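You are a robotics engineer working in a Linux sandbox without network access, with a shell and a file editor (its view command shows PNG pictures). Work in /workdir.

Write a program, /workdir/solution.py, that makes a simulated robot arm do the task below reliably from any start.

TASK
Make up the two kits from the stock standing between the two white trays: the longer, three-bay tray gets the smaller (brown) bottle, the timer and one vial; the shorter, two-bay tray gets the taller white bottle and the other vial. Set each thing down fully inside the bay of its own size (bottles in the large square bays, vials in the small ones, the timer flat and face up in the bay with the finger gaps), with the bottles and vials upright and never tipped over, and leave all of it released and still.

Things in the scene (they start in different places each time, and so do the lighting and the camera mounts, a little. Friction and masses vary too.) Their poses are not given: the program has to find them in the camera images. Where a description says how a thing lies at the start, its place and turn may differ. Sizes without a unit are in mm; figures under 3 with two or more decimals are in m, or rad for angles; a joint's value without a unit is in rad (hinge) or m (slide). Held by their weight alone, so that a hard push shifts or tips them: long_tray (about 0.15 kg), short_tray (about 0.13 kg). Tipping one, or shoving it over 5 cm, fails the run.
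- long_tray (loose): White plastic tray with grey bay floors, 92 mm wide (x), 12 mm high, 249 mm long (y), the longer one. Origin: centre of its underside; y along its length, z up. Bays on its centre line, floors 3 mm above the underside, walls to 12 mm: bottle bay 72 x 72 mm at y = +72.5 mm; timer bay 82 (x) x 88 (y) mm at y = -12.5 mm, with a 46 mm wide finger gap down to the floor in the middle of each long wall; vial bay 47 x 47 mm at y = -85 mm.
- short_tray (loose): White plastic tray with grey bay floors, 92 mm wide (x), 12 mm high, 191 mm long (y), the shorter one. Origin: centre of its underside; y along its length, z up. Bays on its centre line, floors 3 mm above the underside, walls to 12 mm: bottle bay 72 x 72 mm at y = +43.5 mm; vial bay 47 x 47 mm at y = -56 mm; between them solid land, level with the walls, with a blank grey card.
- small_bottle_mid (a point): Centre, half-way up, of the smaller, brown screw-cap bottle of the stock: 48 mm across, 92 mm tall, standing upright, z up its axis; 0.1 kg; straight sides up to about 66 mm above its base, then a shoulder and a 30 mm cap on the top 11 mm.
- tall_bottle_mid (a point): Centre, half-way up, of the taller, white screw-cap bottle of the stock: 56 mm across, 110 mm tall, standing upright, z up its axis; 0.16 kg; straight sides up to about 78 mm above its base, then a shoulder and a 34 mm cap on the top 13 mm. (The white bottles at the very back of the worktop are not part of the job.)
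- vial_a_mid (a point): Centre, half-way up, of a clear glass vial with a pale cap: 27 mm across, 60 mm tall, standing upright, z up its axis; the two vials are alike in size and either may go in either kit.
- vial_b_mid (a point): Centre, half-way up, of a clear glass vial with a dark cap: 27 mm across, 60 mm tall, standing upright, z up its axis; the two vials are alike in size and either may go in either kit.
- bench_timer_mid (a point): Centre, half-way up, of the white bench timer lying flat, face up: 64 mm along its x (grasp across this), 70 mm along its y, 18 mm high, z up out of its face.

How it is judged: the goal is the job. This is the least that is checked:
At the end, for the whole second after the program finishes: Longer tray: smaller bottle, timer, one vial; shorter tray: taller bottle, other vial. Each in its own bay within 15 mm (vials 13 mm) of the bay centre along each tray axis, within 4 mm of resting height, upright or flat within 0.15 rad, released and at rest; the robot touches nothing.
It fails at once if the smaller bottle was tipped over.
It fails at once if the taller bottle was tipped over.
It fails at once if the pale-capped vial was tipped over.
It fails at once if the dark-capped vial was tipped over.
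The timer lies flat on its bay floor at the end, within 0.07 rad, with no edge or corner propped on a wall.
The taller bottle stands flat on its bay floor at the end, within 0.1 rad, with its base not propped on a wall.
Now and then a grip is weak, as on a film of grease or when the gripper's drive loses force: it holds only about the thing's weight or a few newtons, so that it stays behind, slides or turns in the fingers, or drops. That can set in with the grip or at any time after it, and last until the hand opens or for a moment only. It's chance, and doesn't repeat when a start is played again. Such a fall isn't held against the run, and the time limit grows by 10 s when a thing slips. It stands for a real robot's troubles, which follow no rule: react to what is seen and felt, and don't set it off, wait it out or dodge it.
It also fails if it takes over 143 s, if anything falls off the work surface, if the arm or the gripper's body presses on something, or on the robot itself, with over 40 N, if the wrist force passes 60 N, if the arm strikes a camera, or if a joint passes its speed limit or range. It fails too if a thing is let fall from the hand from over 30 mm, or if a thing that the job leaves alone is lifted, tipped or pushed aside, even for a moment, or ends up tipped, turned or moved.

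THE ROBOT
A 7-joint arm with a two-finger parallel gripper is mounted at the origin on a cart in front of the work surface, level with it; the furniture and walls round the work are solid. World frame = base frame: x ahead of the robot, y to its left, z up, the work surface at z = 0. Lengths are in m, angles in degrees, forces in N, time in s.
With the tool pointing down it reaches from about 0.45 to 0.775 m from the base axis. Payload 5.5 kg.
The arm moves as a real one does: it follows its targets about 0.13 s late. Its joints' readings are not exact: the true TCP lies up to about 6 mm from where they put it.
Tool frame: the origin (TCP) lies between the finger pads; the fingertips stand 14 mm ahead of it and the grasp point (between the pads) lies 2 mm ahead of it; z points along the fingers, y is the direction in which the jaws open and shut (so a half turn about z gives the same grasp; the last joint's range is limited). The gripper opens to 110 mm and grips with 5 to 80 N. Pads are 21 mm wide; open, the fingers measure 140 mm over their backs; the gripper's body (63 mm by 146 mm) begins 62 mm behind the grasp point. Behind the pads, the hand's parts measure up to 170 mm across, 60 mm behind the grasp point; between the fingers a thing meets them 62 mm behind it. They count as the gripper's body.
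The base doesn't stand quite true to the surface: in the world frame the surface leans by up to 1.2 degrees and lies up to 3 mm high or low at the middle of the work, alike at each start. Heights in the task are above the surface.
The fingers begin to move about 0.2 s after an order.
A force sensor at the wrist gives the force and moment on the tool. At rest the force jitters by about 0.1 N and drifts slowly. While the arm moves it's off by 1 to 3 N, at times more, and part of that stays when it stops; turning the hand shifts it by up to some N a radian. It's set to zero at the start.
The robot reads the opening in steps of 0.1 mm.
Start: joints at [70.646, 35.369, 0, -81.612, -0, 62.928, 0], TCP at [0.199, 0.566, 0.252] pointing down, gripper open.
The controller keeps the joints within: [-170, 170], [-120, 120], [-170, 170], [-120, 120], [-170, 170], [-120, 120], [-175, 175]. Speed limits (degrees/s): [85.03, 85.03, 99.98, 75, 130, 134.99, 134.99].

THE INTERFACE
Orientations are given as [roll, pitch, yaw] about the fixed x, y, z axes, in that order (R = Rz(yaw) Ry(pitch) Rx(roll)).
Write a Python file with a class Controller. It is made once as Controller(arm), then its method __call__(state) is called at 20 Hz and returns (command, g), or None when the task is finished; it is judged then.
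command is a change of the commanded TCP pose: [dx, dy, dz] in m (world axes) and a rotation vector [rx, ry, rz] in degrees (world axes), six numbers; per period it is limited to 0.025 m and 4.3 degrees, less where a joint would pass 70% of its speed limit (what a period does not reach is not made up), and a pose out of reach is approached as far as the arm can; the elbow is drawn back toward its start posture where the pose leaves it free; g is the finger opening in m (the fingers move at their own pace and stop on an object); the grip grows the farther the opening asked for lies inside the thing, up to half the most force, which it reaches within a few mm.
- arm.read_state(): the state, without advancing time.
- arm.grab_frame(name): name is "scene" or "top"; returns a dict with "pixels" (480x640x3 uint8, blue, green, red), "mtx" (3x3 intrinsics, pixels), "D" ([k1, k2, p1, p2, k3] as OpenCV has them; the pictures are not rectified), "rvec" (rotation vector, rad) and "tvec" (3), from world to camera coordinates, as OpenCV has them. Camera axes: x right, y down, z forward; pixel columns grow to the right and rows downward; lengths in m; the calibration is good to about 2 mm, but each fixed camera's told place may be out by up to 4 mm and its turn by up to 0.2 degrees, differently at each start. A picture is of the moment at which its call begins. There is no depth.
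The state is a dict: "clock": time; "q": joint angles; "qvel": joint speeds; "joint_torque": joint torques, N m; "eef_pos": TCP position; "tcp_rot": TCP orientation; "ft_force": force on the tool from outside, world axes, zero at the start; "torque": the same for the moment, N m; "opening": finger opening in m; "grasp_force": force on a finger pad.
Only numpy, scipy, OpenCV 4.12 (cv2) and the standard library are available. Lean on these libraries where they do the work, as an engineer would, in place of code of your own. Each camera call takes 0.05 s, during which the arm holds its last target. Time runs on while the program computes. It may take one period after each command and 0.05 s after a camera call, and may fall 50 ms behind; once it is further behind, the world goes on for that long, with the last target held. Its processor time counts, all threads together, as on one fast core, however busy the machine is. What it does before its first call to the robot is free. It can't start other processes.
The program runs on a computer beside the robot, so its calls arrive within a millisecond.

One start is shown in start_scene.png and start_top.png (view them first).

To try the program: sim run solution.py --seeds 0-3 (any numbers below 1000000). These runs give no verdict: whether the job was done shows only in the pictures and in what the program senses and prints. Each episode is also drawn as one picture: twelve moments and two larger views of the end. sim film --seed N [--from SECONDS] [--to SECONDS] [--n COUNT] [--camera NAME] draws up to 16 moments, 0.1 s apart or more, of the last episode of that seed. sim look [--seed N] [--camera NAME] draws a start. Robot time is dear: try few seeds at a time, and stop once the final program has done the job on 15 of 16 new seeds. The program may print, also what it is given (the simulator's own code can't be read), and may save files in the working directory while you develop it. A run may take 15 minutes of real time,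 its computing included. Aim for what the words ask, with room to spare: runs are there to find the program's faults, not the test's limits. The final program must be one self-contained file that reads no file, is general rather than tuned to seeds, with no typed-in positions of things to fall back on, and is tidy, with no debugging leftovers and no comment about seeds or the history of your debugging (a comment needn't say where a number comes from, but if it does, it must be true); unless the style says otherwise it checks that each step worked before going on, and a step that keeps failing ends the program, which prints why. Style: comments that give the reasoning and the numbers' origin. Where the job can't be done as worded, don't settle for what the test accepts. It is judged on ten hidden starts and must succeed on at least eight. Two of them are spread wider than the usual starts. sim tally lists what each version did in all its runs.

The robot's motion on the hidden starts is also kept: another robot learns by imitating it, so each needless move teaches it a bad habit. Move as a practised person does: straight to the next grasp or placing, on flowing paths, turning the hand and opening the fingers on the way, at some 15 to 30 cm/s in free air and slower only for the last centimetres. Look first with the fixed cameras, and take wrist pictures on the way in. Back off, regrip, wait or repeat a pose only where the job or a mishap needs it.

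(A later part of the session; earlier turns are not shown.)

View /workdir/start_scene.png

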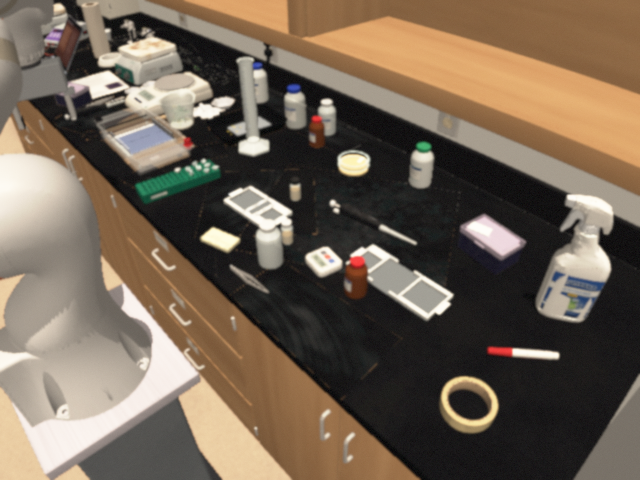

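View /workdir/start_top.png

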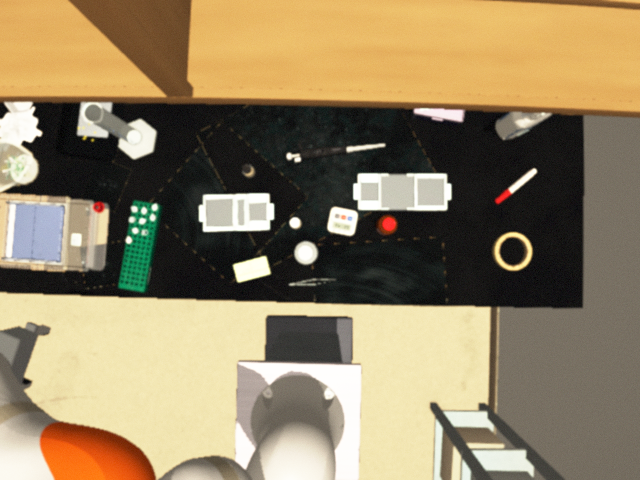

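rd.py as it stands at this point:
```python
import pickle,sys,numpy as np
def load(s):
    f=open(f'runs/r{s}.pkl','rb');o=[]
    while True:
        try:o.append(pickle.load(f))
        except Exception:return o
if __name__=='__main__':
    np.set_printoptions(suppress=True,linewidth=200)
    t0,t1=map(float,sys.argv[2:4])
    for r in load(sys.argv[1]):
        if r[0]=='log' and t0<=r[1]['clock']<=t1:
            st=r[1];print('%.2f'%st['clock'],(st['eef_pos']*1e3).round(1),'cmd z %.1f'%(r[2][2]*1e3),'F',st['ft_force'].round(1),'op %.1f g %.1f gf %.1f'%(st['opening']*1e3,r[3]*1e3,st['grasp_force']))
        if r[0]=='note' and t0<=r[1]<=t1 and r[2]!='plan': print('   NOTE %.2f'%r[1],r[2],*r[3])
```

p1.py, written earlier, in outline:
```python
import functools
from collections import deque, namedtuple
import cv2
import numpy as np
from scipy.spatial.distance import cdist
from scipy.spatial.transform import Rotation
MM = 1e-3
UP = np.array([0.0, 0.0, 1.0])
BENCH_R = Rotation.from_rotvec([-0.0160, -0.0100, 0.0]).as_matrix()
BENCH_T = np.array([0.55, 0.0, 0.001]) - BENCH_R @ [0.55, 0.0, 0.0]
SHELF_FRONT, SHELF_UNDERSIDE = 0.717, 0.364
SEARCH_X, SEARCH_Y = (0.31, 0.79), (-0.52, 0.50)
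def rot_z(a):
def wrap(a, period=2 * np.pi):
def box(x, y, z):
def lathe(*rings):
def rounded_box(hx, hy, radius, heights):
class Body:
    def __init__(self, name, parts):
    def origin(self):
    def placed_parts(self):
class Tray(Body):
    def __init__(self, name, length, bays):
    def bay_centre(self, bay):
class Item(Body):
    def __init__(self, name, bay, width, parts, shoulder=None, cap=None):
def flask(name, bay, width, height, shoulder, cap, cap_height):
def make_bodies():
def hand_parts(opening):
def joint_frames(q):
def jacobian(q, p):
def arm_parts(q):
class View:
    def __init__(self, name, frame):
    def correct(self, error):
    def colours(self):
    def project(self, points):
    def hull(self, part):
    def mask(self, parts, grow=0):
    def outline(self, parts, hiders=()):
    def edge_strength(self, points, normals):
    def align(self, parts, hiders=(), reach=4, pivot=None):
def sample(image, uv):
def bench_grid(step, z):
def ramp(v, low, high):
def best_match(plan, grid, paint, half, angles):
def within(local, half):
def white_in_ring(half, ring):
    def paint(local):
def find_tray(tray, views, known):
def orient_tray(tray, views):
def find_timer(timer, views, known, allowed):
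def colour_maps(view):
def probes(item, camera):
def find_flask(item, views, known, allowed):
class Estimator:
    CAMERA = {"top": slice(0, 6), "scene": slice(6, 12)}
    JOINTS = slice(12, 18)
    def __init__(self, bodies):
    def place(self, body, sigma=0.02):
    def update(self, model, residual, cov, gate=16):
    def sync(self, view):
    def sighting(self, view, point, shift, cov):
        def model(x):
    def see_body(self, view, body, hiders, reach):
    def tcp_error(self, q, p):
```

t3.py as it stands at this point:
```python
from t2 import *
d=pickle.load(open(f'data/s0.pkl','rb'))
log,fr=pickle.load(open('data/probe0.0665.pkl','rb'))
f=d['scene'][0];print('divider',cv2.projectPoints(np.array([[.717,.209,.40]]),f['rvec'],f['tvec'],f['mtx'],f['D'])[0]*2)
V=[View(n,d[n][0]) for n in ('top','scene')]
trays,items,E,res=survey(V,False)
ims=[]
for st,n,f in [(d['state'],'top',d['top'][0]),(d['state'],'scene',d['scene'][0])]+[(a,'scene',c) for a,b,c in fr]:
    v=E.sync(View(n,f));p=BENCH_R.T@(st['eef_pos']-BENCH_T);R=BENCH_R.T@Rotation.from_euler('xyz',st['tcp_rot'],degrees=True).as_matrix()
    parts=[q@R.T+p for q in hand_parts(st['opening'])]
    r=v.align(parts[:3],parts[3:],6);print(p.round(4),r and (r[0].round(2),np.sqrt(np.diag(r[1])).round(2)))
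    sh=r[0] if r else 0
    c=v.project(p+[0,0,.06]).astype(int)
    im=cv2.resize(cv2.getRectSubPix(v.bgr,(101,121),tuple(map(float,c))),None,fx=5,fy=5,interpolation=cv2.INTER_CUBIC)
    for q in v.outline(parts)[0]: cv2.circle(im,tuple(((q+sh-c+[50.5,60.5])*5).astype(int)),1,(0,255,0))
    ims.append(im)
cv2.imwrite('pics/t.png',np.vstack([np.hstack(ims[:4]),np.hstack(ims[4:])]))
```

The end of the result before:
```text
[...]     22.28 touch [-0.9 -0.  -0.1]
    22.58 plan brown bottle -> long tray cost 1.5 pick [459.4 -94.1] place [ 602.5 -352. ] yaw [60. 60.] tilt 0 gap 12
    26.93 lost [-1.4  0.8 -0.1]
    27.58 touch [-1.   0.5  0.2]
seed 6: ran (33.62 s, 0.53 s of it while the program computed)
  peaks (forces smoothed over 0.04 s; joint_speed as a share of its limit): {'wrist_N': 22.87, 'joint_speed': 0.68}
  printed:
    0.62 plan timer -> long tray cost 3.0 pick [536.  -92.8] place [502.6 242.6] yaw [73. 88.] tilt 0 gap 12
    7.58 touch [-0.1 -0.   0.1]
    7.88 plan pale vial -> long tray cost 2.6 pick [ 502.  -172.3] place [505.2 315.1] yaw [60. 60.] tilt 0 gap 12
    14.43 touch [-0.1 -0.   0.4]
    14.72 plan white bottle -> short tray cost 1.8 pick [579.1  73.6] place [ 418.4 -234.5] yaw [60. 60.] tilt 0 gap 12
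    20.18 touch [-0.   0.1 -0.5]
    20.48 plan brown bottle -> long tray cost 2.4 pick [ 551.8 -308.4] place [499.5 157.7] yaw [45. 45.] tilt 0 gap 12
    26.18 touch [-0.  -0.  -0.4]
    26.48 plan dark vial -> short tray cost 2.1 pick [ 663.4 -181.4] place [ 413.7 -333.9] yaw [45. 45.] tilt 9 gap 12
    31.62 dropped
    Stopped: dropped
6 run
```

```bash
cd /workdir; python3 rd.py 2 14.6 16.5 | grep -v hand; python3 rd.py 3 10.7 13.9| grep -v hand;  python3 rd.py 6 30.6 32.2| grep -v hand
cat > hv.py <<'E'
from p1 import *
from rd import load
import sys
ims=[]
for spec in sys.argv[1:]:
    s,t0,t1=spec.split(':');row=[]
    for r in load(s):
        if r[0]=='frame' and r[1]=='scene' and float(t0)<=r[2]['clock']<=float(t1):
            v=View('scene',r[3]);c=v.project(r[2]['eef_pos']-[0,0,.015])
            im=cv2.resize(cv2.getRectSubPix(v.bgr,(70,80),tuple(map(float,c))),None,fx=3.5,fy=3.5,interpolation=cv2.INTER_CUBIC)
            cv2.putText(im,'%s %.2f'%(s,r[2]['clock']),(3,14),0,.5,(0,255,0));ims.append(im)
    while len(ims)%8: ims.append(ims[0]*0)
cv2.imwrite('pics/t.png',np.vstack([np.hstack(ims[i:i+8]) for i in range(0,len(ims),8)]))
E
python3 hv.py 2:13.5:17 3:10.5:14.5 6:28.5:33
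```

View /workdir/pics/t.png

```text
14.62 [ 633.9 -111.3   67.2] cmd z 62.0 F [-0.2 -0.  -0.6] op 80.0 g 72.0 gf 0.0
14.67 [ 633.9 -111.3   66.4] cmd z 62.0 F [ 0.2  0.1 -0.1] op 80.0 g 68.0 gf 0.0
14.72 [ 634.  -111.3   66. ] cmd z 62.0 F [ 0.1 -0.2 -0.2] op 80.0 g 64.0 gf 0.0
14.77 [ 634.  -111.3   65.9] cmd z 62.0 F [-0.  -0.2  0. ] op 80.0 g 60.0 gf 0.0
14.82 [ 634.  -111.3   65.8] cmd z 62.0 F [-0.1 -0.2 -0. ] op 77.5 g 58.0 gf 0.0
14.87 [ 634.  -111.3   65.8] cmd z 62.0 F [-0.  -0.2  0. ] op 73.9 g 56.0 gf 0.0
14.92 [ 634.  -111.3   65.8] cmd z 62.0 F [-0.2 -0.2  0. ] op 70.1 g 54.0 gf 0.0
14.97 [ 634.  -111.3   65.8] cmd z 62.0 F [-0.1 -0.2  0. ] op 66.1 g 53.7 gf 0.0
15.02 [ 634.  -111.3   65.8] cmd z 62.0 F [-0.1 -0.2 -0. ] op 62.2 g 53.4 gf 0.0
15.07 [ 634.  -111.3   65.8] cmd z 62.0 F [-0.1 -0.2  0.1] op 59.4 g 53.1 gf 0.0
15.12 [ 634.1 -111.3   65.8] cmd z 62.0 F [-0.2 -0.2  0.1] op 57.2 g 52.8 gf 0.0
15.17 [ 634.1 -111.3   65.8] cmd z 62.0 F [-0.1 -0.3  0.7] op 55.3 g 52.8 gf 24.8
15.22 [ 634.  -111.4   65.8] cmd z 62.0 F [-0.3 -0.3  0.5] op 55.0 g 52.8 gf 39.9
   NOTE 15.27 route h 0.092 len 0.15/0.15 T 1.60 lead 0.25 ov 0.32
15.27 [ 634.1 -111.3   65.8] cmd z 62.3 F [-0.4 -0.2  0.6] op 55.0 g 50.0 gf 39.9
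15.32 [ 634.1 -111.4   65.8] cmd z 64.5 F [-0.2 -0.3 -0.1] op 55.0 g 50.0 gf 39.9
15.37 [ 634.  -111.3   65.9] cmd z 69.2 F [-0.2 -0.2 -0.7] op 55.0 g 50.0 gf 12.6
15.42 [ 634.  -111.3   66.7] cmd z 76.0 F [ 0.3 -0.4 -1.8] op 55.2 g 50.0 gf 5.7
15.47 [ 633.9 -111.3   68.9] cmd z 83.0 F [-0.1 -0.5 -2.1] op 55.2 g 50.0 gf 5.2
15.52 [ 633.8 -111.2   72.9] cmd z 90.2 F [-0.3 -0.5 -1.8] op 55.2 g 50.0 gf 5.1
15.57 [ 633.8 -111.1   78.4] cmd z 92.0 F [-0.5  0.2 -1. ] op 55.0 g 50.0 gf 5.1
15.67 [ 633.9 -111.3   89.4] cmd z 92.0 F [0.1 0.8 1.5] op 54.8 g 50.0 gf 5.1
15.72 [ 633.9 -111.9   92.5] cmd z 92.0 F [-1.   1.7  3.1] op 54.0 g 50.0 gf 5.2
15.77 [ 633.7 -113.8   94.3] cmd z 92.0 F [-0.8  2.6  3.5] op 53.1 g 50.0 gf 5.2
15.82 [ 633.4 -117.    95.3] cmd z 92.0 F [-0.5  2.6  3.3] op 52.4 g 50.0 gf 5.2
15.87 [ 633.  -122.1   95.8] cmd z 92.0 F [-0.7  4.3  3.8] op 52.0 g 50.0 gf 5.2
   NOTE 15.97 dropped
15.97 [ 631.7 -137.9   96.2] cmd z 91.9 F [0.1 0.6 0.2] op 50.4 g 50.0 gf 0.1
16.02 [ 631.1 -145.9   96.3] cmd z 91.9 F [-0.1 -8.1  0.2] op 50.2 g 50.0 gf 0.0
16.07 [ 630.8 -148.    96.4] cmd z 91.9 F [-0.6 -6.2  0.2] op 50.0 g 50.0 gf 0.0
16.12 [ 631.2 -143.7   96.3] cmd z 91.9 F [-0.3  1.6 -0.1] op 50.0 g 50.0 gf 0.0
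16.17 [ 631.5 -140.4   96.3] cmd z 91.9 F [-0.2  1.3 -0.2] op 50.0 g 50.0 gf 0.1
16.22 [ 631.6 -138.9   96.2] cmd z 91.9 F [-0.1  0.3  0.1] op 50.0 g 50.0 gf 0.1
16.27 [ 631.7 -138.3   96.2] cmd z 91.9 F [ 0.  -0.1 -0. ] op 50.0 g 50.0 gf 0.0
16.32 [ 631.7 -138.1   96.2] cmd z 91.9 F [-0.1 -0.3  0. ] op 50.0 g 50.0 gf 0.0
16.37 [ 631.7 -138.    96.2] cmd z 91.9 F [-0.  -0.4  0.1] op 50.0 g 50.0 gf 0.0
16.42 [ 631.7 -137.9   96.2] cmd z 91.9 F [-0.1 -0.4  0.1] op 50.0 g 50.0 gf 0.0
16.47 [ 631.7 -137.9   96.2] cmd z 91.9 F [-0.1 -0.5 -0. ] op 50.0 g 50.0 gf 0.0
10.72 [ 510.3 -169.5   46.9] cmd z 34.0 F [ 0.5 -0.2 -2.7] op 51.0 g 51.0 gf 0.0
10.78 [ 510.3 -169.7   43.1] cmd z 34.0 F [-0.3 -0.1 -2.3] op 51.0 g 51.0 gf 0.0
10.82 [ 510.3 -169.8   40.8] cmd z 34.0 F [-0.2  0.  -1.1] op 51.0 g 47.0 gf 0.0
10.88 [ 510.3 -169.9   39.6] cmd z 34.0 F [ 0.1 -0.2 -0.7] op 51.0 g 43.0 gf 0.0
10.93 [ 510.4 -169.9   39.1] cmd z 34.0 F [-0.  -0.2 -0.2] op 51.0 g 39.0 gf 0.0
10.97 [ 510.4 -169.9   38.8] cmd z 34.0 F [ 0.1 -0.2 -0.2] op 51.0 g 35.0 gf 0.0
11.03 [ 510.4 -169.9   38.7] cmd z 34.0 F [ 0.  -0.2 -0.1] op 51.0 g 31.0 gf 0.0
11.07 [ 510.4 -169.9   38.7] cmd z 34.0 F [ 0.1 -0.1 -0.2] op 48.4 g 29.0 gf 0.0
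11.12 [ 510.5 -170.    38.6] cmd z 34.0 F [ 0.1 -0.1 -0.1] op 44.9 g 27.0 gf 0.0
11.18 [ 510.5 -170.    38.6] cmd z 34.0 F [ 0.  -0.2 -0.1] op 41.1 g 25.0 gf 0.0
11.22 [ 510.5 -170.    38.6] cmd z 34.0 F [ 0.  -0.1 -0. ] op 37.2 g 24.7 gf 0.0
11.28 [ 510.5 -170.    38.6] cmd z 34.0 F [ 0.  -0.2 -0. ] op 33.1 g 24.4 gf 0.0
11.32 [ 510.5 -170.    38.6] cmd z 34.0 F [ 0.  -0.2 -0.2] op 30.5 g 24.1 gf 0.0
11.38 [ 510.5 -169.9   38.6] cmd z 34.0 F [ 0.  -0.1 -0.1] op 28.2 g 23.8 gf 0.0
11.43 [ 510.5 -170.    38.6] cmd z 34.0 F [-0.2 -0.   0.9] op 26.4 g 23.8 gf 39.2
11.47 [ 510.5 -170.    38.6] cmd z 34.0 F [-0.1 -0.   0.5] op 26.4 g 23.8 gf 40.0
   NOTE 11.53 route h 0.064 len 0.31/0.28 T 2.29 lead 0.25 ov 0.32
11.53 [ 510.5 -170.    38.6] cmd z 34.3 F [-0.1 -0.1  0.5] op 26.4 g 21.0 gf 40.0
11.57 [ 510.5 -170.    38.6] cmd z 36.5 F [-0.1 -0.1 -0. ] op 26.4 g 21.0 gf 40.0
11.62 [ 510.4 -169.9   38.8] cmd z 41.2 F [ 0.1 -0.1 -1.2] op 26.4 g 21.0 gf 40.0
11.68 [ 510.4 -169.9   39.5] cmd z 48.0 F [-0.  -0.3 -2. ] op 26.4 g 21.0 gf 40.0
11.72 [ 510.3 -169.9   41.8] cmd z 55.0 F [ 0.1  0.  -2.5] op 26.4 g 21.0 gf 40.0
11.78 [ 510.2 -169.8   45.8] cmd z 62.2 F [-0.2 -0.4 -2.3] op 26.4 g 21.0 gf 40.0
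11.82 [ 510.2 -169.7   51.3] cmd z 64.0 F [ 0.2 -0.2 -1.9] op 26.4 g 21.0 gf 40.0
11.93 [ 510.3 -169.4   62.3] cmd z 64.0 F [ 0.8 -0.6  1.3] op 26.4 g 21.0 gf 40.0
11.97 [ 509.7 -168.8   65.2] cmd z 64.0 F [ 0.6 -0.9  0.4] op 26.5 g 21.0 gf 22.4
12.03 [ 508.8 -167.3   67. ] cmd z 64.0 F [ 1.  -1.5  0.1] op 26.8 g 21.0 gf 11.2
12.07 [ 506.9 -164.7   67.8] cmd z 64.0 F [ 0.9 -1.9 -0.3] op 26.8 g 21.0 gf 10.3
12.12 [ 504.3 -160.8   68.1] cmd z 64.0 F [ 1.6 -3.1 -0. ] op 26.8 g 21.0 gf 10.2
12.22 [ 496.9 -148.2   68. ] cmd z 64.0 F [-0.  -2.  -0.2] op 26.8 g 21.0 gf 10.2
12.28 [ 493.4 -140.9   68. ] cmd z 64.0 F [ 0.2 -2.8  0.3] op 26.8 g 21.0 gf 10.2
12.32 [ 489.4 -130.9   67.7] cmd z 64.0 F [-0.4 -1.  -0.2] op 26.8 g 21.0 gf 10.2
12.38 [ 485.9 -120.    67.5] cmd z 64.0 F [-1.2 -0.2 -0.4] op 26.8 g 21.0 gf 10.2
12.43 [ 483.6 -108.5   67.3] cmd z 64.0 F [-1.3 -2.2 -0.9] op 26.8 g 21.0 gf 10.2
12.53 [482.6 -84.9  66.9] cmd z 64.0 F [-1.6 -0.8 -0. ] op 26.8 g 21.0 gf 10.2
12.57 [484.  -74.8  66.8] cmd z 64.0 F [-1.6 -1.6 -0.8] op 26.8 g 21.0 gf 10.2
12.62 [486.9 -63.3  66.6] cmd z 64.0 F [-1.1 -0.3 -0.5] op 26.8 g 21.0 gf 10.2
12.68 [491.  -52.   66.5] cmd z 64.0 F [-0.7  0.8 -0.4] op 26.8 g 21.0 gf 10.2
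12.72 [496.1 -41.   66.3] cmd z 64.0 F [-1.3 -0.1 -0.3] op 26.8 g 21.0 gf 10.2
12.82 [508.4 -20.3  66.1] cmd z 64.0 F [-0.7 -0.  -0.8] op 26.8 g 21.0 gf 10.2
12.88 [514.3 -11.7  65.9] cmd z 64.0 F [-1.4 -1.4 -0.8] op 26.8 g 21.0 gf 10.2
12.93 [521.6  -2.1  65.9] cmd z 64.0 F [ 0.7  0.4 -1.1] op 26.8 g 21.0 gf 10.2
12.97 [529.1   7.6  65.9] cmd z 64.0 F [ 0.4  0.6 -0.5] op 26.8 g 21.0 gf 10.2
13.03 [536.7  17.1  65.8] cmd z 64.0 F [-0.5 -1.4 -0.1] op 26.8 g 26.9 gf 10.2
13.12 [551.7  36.2  65.7] cmd z 64.0 F [-0.2 -0.5 -0. ] op 26.8 g 26.9 gf 10.2
13.18 [558.   44.5  65.6] cmd z 64.0 F [-0.3 -1.7 -0.9] op 26.8 g 26.9 gf 10.2
13.22 [564.8  54.2  65.5] cmd z 63.9 F [ 0.2 -0.1 -0.5] op 26.8 g 26.9 gf 10.2
13.28 [570.8  63.7  65.4] cmd z 63.1 F [ 0.9 -0.5 -0.6] op 26.8 g 26.9 gf 10.2
   NOTE 13.38 dropped
13.32 [575.9  72.5  65.4] cmd z 63.6 F [ 0.6 -0.1  0.5] op 26.9 g 26.9 gf 2.1
13.43 [582.6  86.7  64.8] cmd z 63.6 F [ 2.7  6.  -0.5] op 26.9 g 26.9 gf 0.7
13.47 [582.5  86.8  64.7] cmd z 63.6 F [ 1.1  2.3 -0.5] op 26.9 g 26.9 gf 0.7
13.53 [581.4  84.   64.8] cmd z 63.6 F [-0.3 -1.6 -1.1] op 26.9 g 26.9 gf 0.7
13.57 [580.7  82.2  65. ] cmd z 63.6 F [-0.3 -1.1 -0.8] op 26.9 g 26.9 gf 0.7
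13.62 [580.4  81.3  65. ] cmd z 63.6 F [-0.  -0.8 -0.7] op 26.9 g 26.9 gf 0.7
13.68 [580.2  81.   65.1] cmd z 63.6 F [ 0.1 -0.4 -0.6] op 26.9 g 26.9 gf 0.7
13.72 [580.1  80.9  65.1] cmd z 63.6 F [ 0.1 -0.1 -0.6] op 26.9 g 26.9 gf 0.7
13.78 [580.1  80.8  65.1] cmd z 63.6 F [ 0.1 -0.2 -0.5] op 26.9 g 26.9 gf 0.7
13.82 [580.1  80.8  65.1] cmd z 63.6 F [ 0.1 -0.3 -0.5] op 26.9 g 26.9 gf 0.7
13.88 [580.1  80.8  65.1] cmd z 63.6 F [ 0.1 -0.2 -0.7] op 26.9 g 26.9 gf 0.7
30.62 [ 590.  -239.9   71.9] cmd z 65.4 F [ 0.6 -1.   0.2] op 26.8 g 21.0 gf 1.1
30.68 [ 582.1 -246.5   71.9] cmd z 65.4 F [2.1 1.9 0.3] op 26.8 g 21.0 gf 1.1
30.73 [ 572.9 -254.3   71.9] cmd z 65.4 F [ 1.4  0.1 -0.9] op 26.8 g 21.0 gf 1.1
30.77 [ 563.5 -262.3   71.9] cmd z 65.4 F [ 0.8 -0.9 -0.1] op 26.8 g 21.0 gf 1.1
30.82 [ 554.1 -270.    72. ] cmd z 65.4 F [ 2.7  0.6 -0.3] op 26.8 g 21.0 gf 1.1
30.93 [ 534.9 -285.1   71.9] cmd z 65.4 F [ 1.7 -1.6  0.4] op 26.8 g 21.0 gf 1.1
30.98 [ 526.4 -291.1   72. ] cmd z 65.4 F [ 3.  -0.1  0.4] op 26.8 g 21.0 gf 1.1
31.02 [ 516.4 -297.9   72. ] cmd z 65.4 F [ 1.8 -0.7  0.5] op 26.8 g 21.0 gf 1.1
31.07 [ 505.9 -304.4   71.9] cmd z 65.4 F [ 1.  -1.6  0.4] op 26.8 g 21.0 gf 1.1
31.12 [ 495.3 -310.4   71.9] cmd z 65.4 F [ 3.2 -0.8 -0.6] op 26.8 g 26.9 gf 1.1
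31.23 [ 473.4 -320.9   71.8] cmd z 65.4 F [ 1.4 -1.2 -0. ] op 26.8 g 26.9 gf 1.1
31.27 [ 463.8 -324.4   71.8] cmd z 65.4 F [ 2.7 -0.5  0.2] op 26.8 g 26.9 gf 1.1
31.32 [ 453.1 -327.9   71.7] cmd z 65.2 F [ 1.7 -0.6  1.6] op 24.9 g 26.9 gf 40.1
31.38 [ 442.8 -330.6   71.6] cmd z 63.3 F [-0.5 -1.4  0.9] op 24.8 g 26.9 gf 40.0
31.43 [ 433.9 -332.6   71.4] cmd z 59.0 F [ 0.5 -1.4  2.6] op 26.4 g 26.9 gf 4.7
31.52 [ 420.7 -334.8   70. ] cmd z 55.0 F [-1.  -1.7  1.2] op 26.9 g 26.9 gf 1.4
31.57 [ 417.2 -335.3   68.3] cmd z 50.8 F [ 0.1 -1.3  1. ] op 26.9 g 26.9 gf 1.1
   NOTE 31.62 dropped
31.62 [ 414.6 -335.5   65.5] cmd z 59.5 F [-0.4 -0.9  1. ] op 26.9 g 26.9 gf 1.0
31.68 [ 413.2 -335.7   62.3] cmd z 59.5 F [ 0.1 -0.9 -3.4] op 26.9 g 26.9 gf 0.9
31.73 [ 413.  -335.4   61.9] cmd z 59.5 F [ 0.4 -0.3 -1.4] op 26.9 g 26.9 gf 0.8
31.77 [ 413.7 -335.5   63.4] cmd z 59.5 F [ 1.3 -0.8  0.7] op 26.9 g 26.9 gf 0.8
31.82 [ 414.3 -335.6   64.5] cmd z 59.5 F [ 1.2 -0.8  0.9] op 26.9 g 26.9 gf 0.9
31.88 [ 414.5 -335.6   65. ] cmd z 59.5 F [ 1.2 -0.6  0.6] op 26.9 g 26.9 gf 0.9
31.93 [ 414.6 -335.6   65.3] cmd z 59.5 F [ 1.1 -0.4  0.2] op 26.9 g 26.9 gf 0.9
31.98 [ 414.6 -335.6   65.4] cmd z 59.5 F [ 1.  -0.5  0.3] op 26.9 g 26.9 gf 0.9
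32.02 [ 414.6 -335.6   65.4] cmd z 59.5 F [ 1.1 -0.6  0.2] op 26.9 g 26.9 gf 0.9
32.08 [ 414.6 -335.5   65.4] cmd z 59.5 F [ 1.1 -0.6  0.3] op 26.9 g 26.9 gf 0.9
32.12 [ 414.6 -335.5   65.5] cmd z 59.5 F [ 1.  -0.5  0.2] op 26.9 g 26.9 gf 0.9
32.17 [ 414.6 -335.5   65.5] cmd z 59.5 F [ 1.  -0.5  0.2] op 26.9 g 26.9 gf 0.9
```

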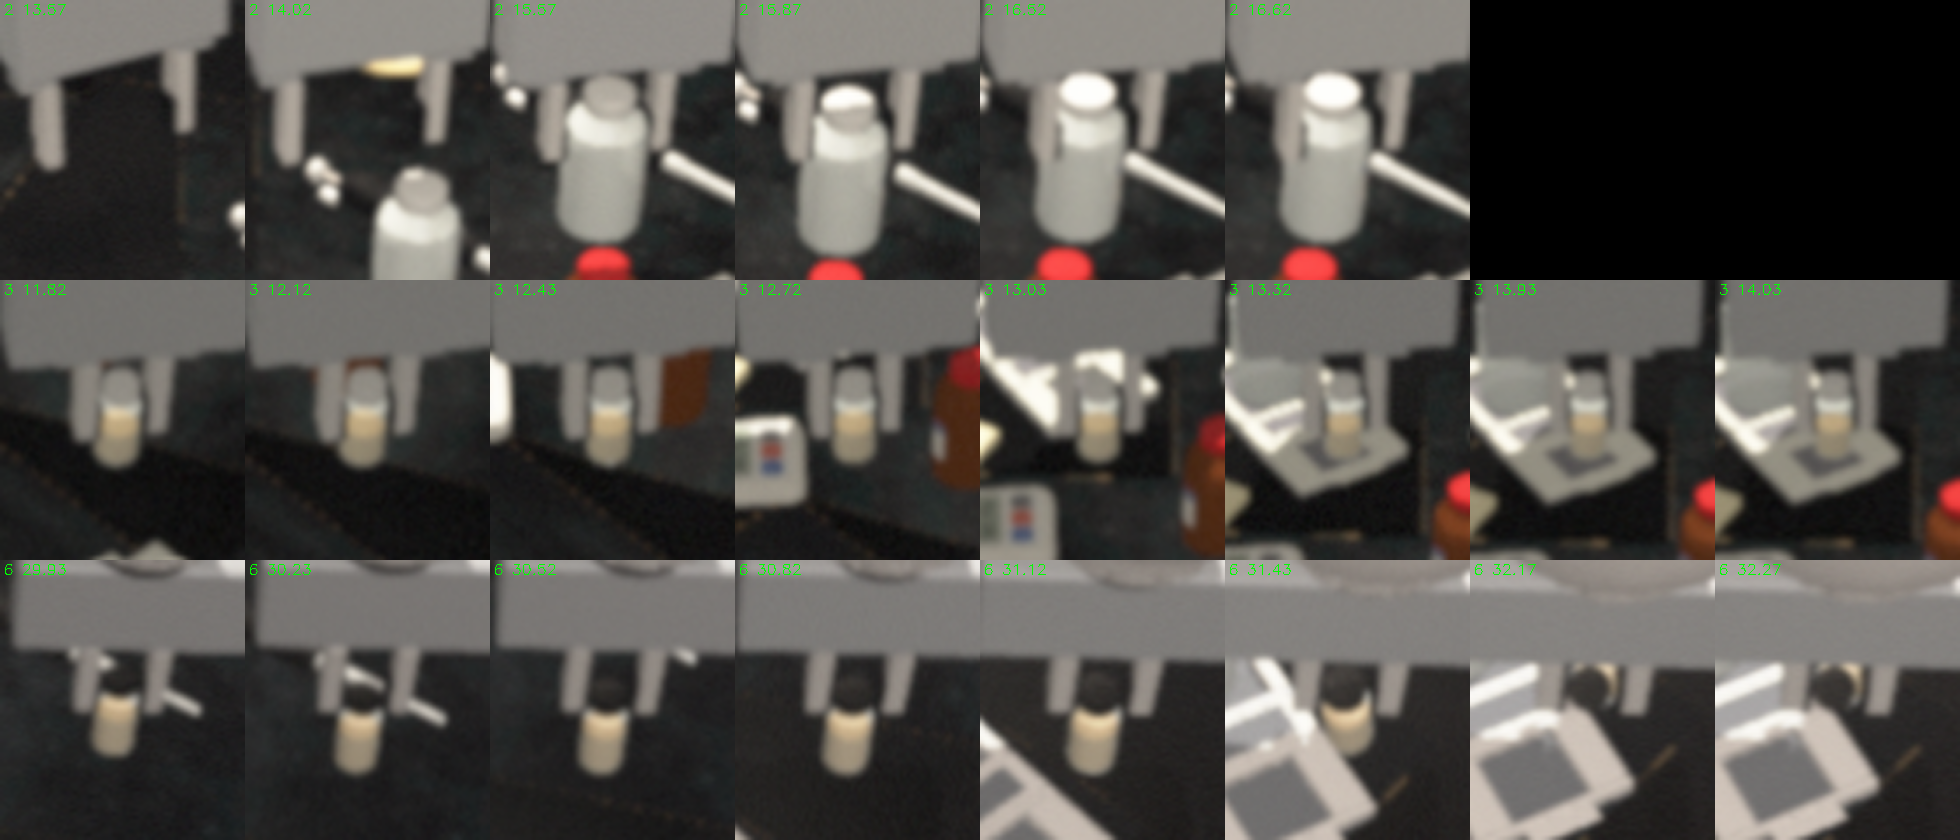

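```bash
cd /workdir; python3 rd.py 6 29.4 30.6| grep -v hand; cat > gf.py <<'E'
from rd import *
for s in sys.argv[1:]:
    L=[r for r in load(s) if r[0]=='log'];run=[]
    for r in L:
        st=r[1]
        if st['grasp_force']>.5: run.append(st)
        elif run:
            if len(run)>4: print(s,'%.1f'%run[0]['clock'],' '.join('%.0f'%x['grasp_force'] for x in run[::2]),'| op %.1f %.1f'%(run[3]['opening']*1e3,run[-1]['opening']*1e3))
            run=[]
E
python3 gf.py 0 1 2 3 4 5 6; sim tally
```

```text
29.43 [ 662.7 -184.    41.7] cmd z 35.5 F [ 1.1 -0.6  0.5] op 30.5 g 24.1 gf 0.0
29.48 [ 662.7 -184.    41.7] cmd z 35.5 F [ 1.1 -0.6  0.5] op 28.2 g 23.8 gf 0.0
29.52 [ 662.7 -184.    41.7] cmd z 35.5 F [ 1.  -0.6  0.9] op 26.4 g 23.8 gf 39.0
29.57 [ 662.7 -184.    41.7] cmd z 35.5 F [ 1.1 -0.5  0.8] op 26.4 g 23.8 gf 40.0
   NOTE 29.62 route h 0.065 len 0.30/0.29 T 2.25 lead 0.25 ov 0.32
29.62 [ 662.7 -184.    41.7] cmd z 35.8 F [ 1.  -0.6  0.8] op 26.4 g 21.0 gf 40.0
29.68 [ 662.7 -184.    41.7] cmd z 37.9 F [ 1.1 -0.7  0.5] op 26.4 g 21.0 gf 40.0
29.73 [ 662.7 -184.    41.8] cmd z 42.7 F [ 1.  -0.6 -0.4] op 26.8 g 21.0 gf 9.5
29.77 [ 662.6 -183.9   42.6] cmd z 49.5 F [ 0.9 -0.9 -1.3] op 26.9 g 21.0 gf 1.8
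29.82 [ 662.5 -183.9   44.8] cmd z 56.5 F [ 1.  -0.8 -1.7] op 26.9 g 21.0 gf 1.2
29.88 [ 662.5 -183.8   48.8] cmd z 63.7 F [ 1.1 -0.3 -1.3] op 26.9 g 21.0 gf 1.1
29.93 [ 662.4 -183.7   54.3] cmd z 65.5 F [ 1.  -0.2 -0.5] op 26.9 g 21.0 gf 1.1
30.02 [ 662.4 -183.9   65.4] cmd z 65.5 F [ 2.  -0.4  2.2] op 26.9 g 21.0 gf 1.1
30.07 [ 661.7 -184.1   68.4] cmd z 65.5 F [1.7 0.2 1. ] op 26.9 g 21.0 gf 1.1
30.12 [ 660.2 -185.    70.2] cmd z 65.5 F [2.3 0.1 1. ] op 26.8 g 21.0 gf 1.1
30.18 [ 657.6 -186.6   71. ] cmd z 65.5 F [2.2 0.5 0.2] op 26.8 g 21.0 gf 1.1
30.23 [ 653.5 -189.2   71.4] cmd z 65.5 F [3.2 1.6 0.8] op 26.8 g 21.0 gf 1.1
30.32 [ 641.6 -197.7   71.6] cmd z 65.5 F [ 2.2 -0.2  0.7] op 26.8 g 21.0 gf 1.1
30.38 [ 635.  -202.5   71.7] cmd z 65.4 F [2.5 1.2 0.6] op 26.8 g 21.0 gf 1.1
30.43 [ 626.5 -209.1   71.8] cmd z 65.4 F [ 0.5 -0.5  0.6] op 26.8 g 21.0 gf 1.1
30.48 [ 617.5 -216.4   71.8] cmd z 65.4 F [ 0.8 -0.8  0.5] op 26.8 g 21.0 gf 1.1
30.52 [ 608.4 -224.    71.8] cmd z 65.4 F [ 2.1 -0.1  0.7] op 26.8 g 21.0 gf 1.1
0 4.2 39 40 40 40 40 40 40 40 40 40 40 40 40 40 40 40 40 40 40 40 40 40 40 40 40 40 40 40 40 40 | op 26.4 26.4
0 10.2 24 40 40 40 40 40 40 40 40 40 40 40 40 40 40 40 40 40 40 40 40 40 40 40 40 40 40 40 | op 63.0 63.0
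0 15.6 15 38 40 40 40 40 40 40 40 40 40 40 40 40 40 40 40 40 40 40 40 40 40 40 40 40 40 40 | op 54.0 54.0
0 21.0 8 40 40 40 40 40 40 40 40 40 40 40 40 40 40 40 40 40 40 40 40 40 40 40 40 40 40 40 40 40 40 40 | op 46.6 46.6
0 27.0 39 40 40 40 40 40 40 40 40 40 40 40 40 40 40 40 40 40 40 40 40 40 40 40 40 40 | op 26.4 26.4
1 4.3 22 40 40 40 40 40 40 40 40 40 40 40 40 40 40 40 40 15 15 15 15 15 15 15 15 15 15 16 15 15 | op 62.8 63.4
1 9.9 18 40 40 40 40 40 40 40 40 40 40 40 40 40 40 40 12 11 11 11 11 11 11 12 11 11 | op 46.1 46.5
1 15.1 39 40 40 40 40 40 40 40 40 40 40 13 10 9 9 9 9 9 9 10 9 9 | op 26.4 26.8
1 19.8 39 40 40 40 40 40 40 40 40 40 40 40 40 40 40 40 40 40 13 10 9 9 9 9 9 9 9 9 9 | op 26.4 26.8
1 25.1 21 40 40 40 40 40 40 40 40 40 16 13 13 13 13 13 13 13 13 13 13 | op 54.1 54.5
2 4.4 26 40 40 40 40 40 40 40 40 40 40 40 40 40 40 18 14 14 14 14 14 14 14 15 14 14 | op 63.0 63.5
2 9.6 39 40 40 40 40 40 40 40 40 40 40 40 40 10 9 9 9 9 9 9 10 9 9 | op 26.4 26.8
2 15.2 25 40 13 5 5 5 5 | op 55.0 52.0
3 5.0 16 38 40 40 40 40 40 40 40 40 40 40 40 40 40 40 40 40 40 40 40 40 12 11 11 11 11 11 11 11 11 | op 54.0 54.4
4 4.2 39 40 40 40 40 40 40 40 40 40 40 40 40 40 40 40 40 40 40 13 9 9 9 9 9 9 9 9 9 | op 26.4 26.8
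4 10.1 21 40 40 40 40 40 40 40 40 40 40 40 40 40 40 18 15 15 15 15 15 15 15 15 15 15 15 | op 62.8 63.4
4 15.2 2 40 40 40 40 40 40 40 40 40 40 40 40 40 40 40 40 40 40 40 40 14 11 11 11 11 11 11 11 11 10 11 | op 54.5 54.9
4 20.9 25 40 40 40 40 40 40 40 40 40 40 40 40 40 40 40 12 12 12 12 12 12 12 11 11 11 | op 47.0 47.4
4 26.1 39 40 40 40 40 40 40 40 40 40 40 10 10 10 10 10 10 10 10 10 10 | op 26.4 26.8
5 3.8 11 40 40 40 40 40 40 40 40 40 40 16 13 13 13 13 13 13 13 13 13 13 | op 54.6 55.0
5 8.7 39 40 32 28 28 28 28 28 28 28 28 28 28 6 6 6 6 6 6 6 6 6 6 6 | op 26.4 26.8
5 14.6 17 40 40 40 40 40 40 40 40 40 40 40 40 40 40 15 14 14 14 14 14 15 15 14 | op 62.7 63.2
5 19.9 39 40 40 40 40 40 40 40 40 40 40 40 40 40 13 9 9 9 9 9 9 9 10 9 9 | op 26.4 26.8
5 24.9 18 40 40 40 40 40 40 40 40 40 40 40 40 40 40 40 14 11 11 11 11 11 11 11 11 11 11 | op 46.1 46.5
6 4.7 25 40 40 40 40 40 40 40 40 40 40 40 40 40 40 40 40 17 14 14 14 14 14 14 14 14 15 14 14 | op 63.0 63.5
6 11.0 39 40 40 40 40 40 40 40 40 40 40 40 40 40 40 40 40 40 40 40 40 40 40 13 9 9 9 9 9 9 9 9 9 | op 26.4 26.8
6 17.3 23 40 40 40 40 40 40 40 40 40 40 40 40 40 40 40 40 40 11 8 8 8 8 8 8 8 9 8 8 | op 54.3 54.6
6 22.7 12 40 40 40 40 40 40 40 40 40 40 40 40 40 40 40 40 40 40 40 40 40 40 15 12 11 11 11 11 11 11 11 11 11 | op 46.7 47.1
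version 1, grab.py: 2 runs, on seeds 0-1; peak wrist force 0 N, highest fall 0 mm, largest shift of a thing to be left alone 0 mm
version 2, grab.py: 10 runs, on seeds 2-11; peak wrist force 0 N, highest fall 0 mm, largest shift of a thing to be left alone 0 mm
version 3, probe.py: 1 runs, on seeds 0; peak wrist force 60 N, highest fall 0 mm, largest shift of a thing to be left alone 0 mm
version 4, probe.py: 1 runs, on seeds 0; peak wrist force 18 N, highest fall 0 mm, largest shift of a thing to be left alone 0 mm
version 5, probe2.py: 1 runs, on seeds 0; peak wrist force 2 N, highest fall 0 mm, largest shift of a thing to be left alone 0 mm
version 6, dev.py: 1 runs, on seeds 0; peak wrist force 63 N, highest fall 0 mm, largest shift of a thing to be left alone 0 mm
version 7, dev.py: 1 runs, on seeds 0; peak wrist force 44 N, highest fall 0 mm, largest shift of a thing to be left alone 0 mm
version 8, probe3.py: 1 runs, on seeds 0; peak wrist force 42 N, highest fall 0 mm, largest shift of a thing to be left alone 0 mm
version 9, dev.py: 6 runs, on seeds 1-6; peak wrist force 26 N, highest fall 0 mm, largest shift of a thing to be left alone 0 mm
The program as it stands hasn't run.
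```

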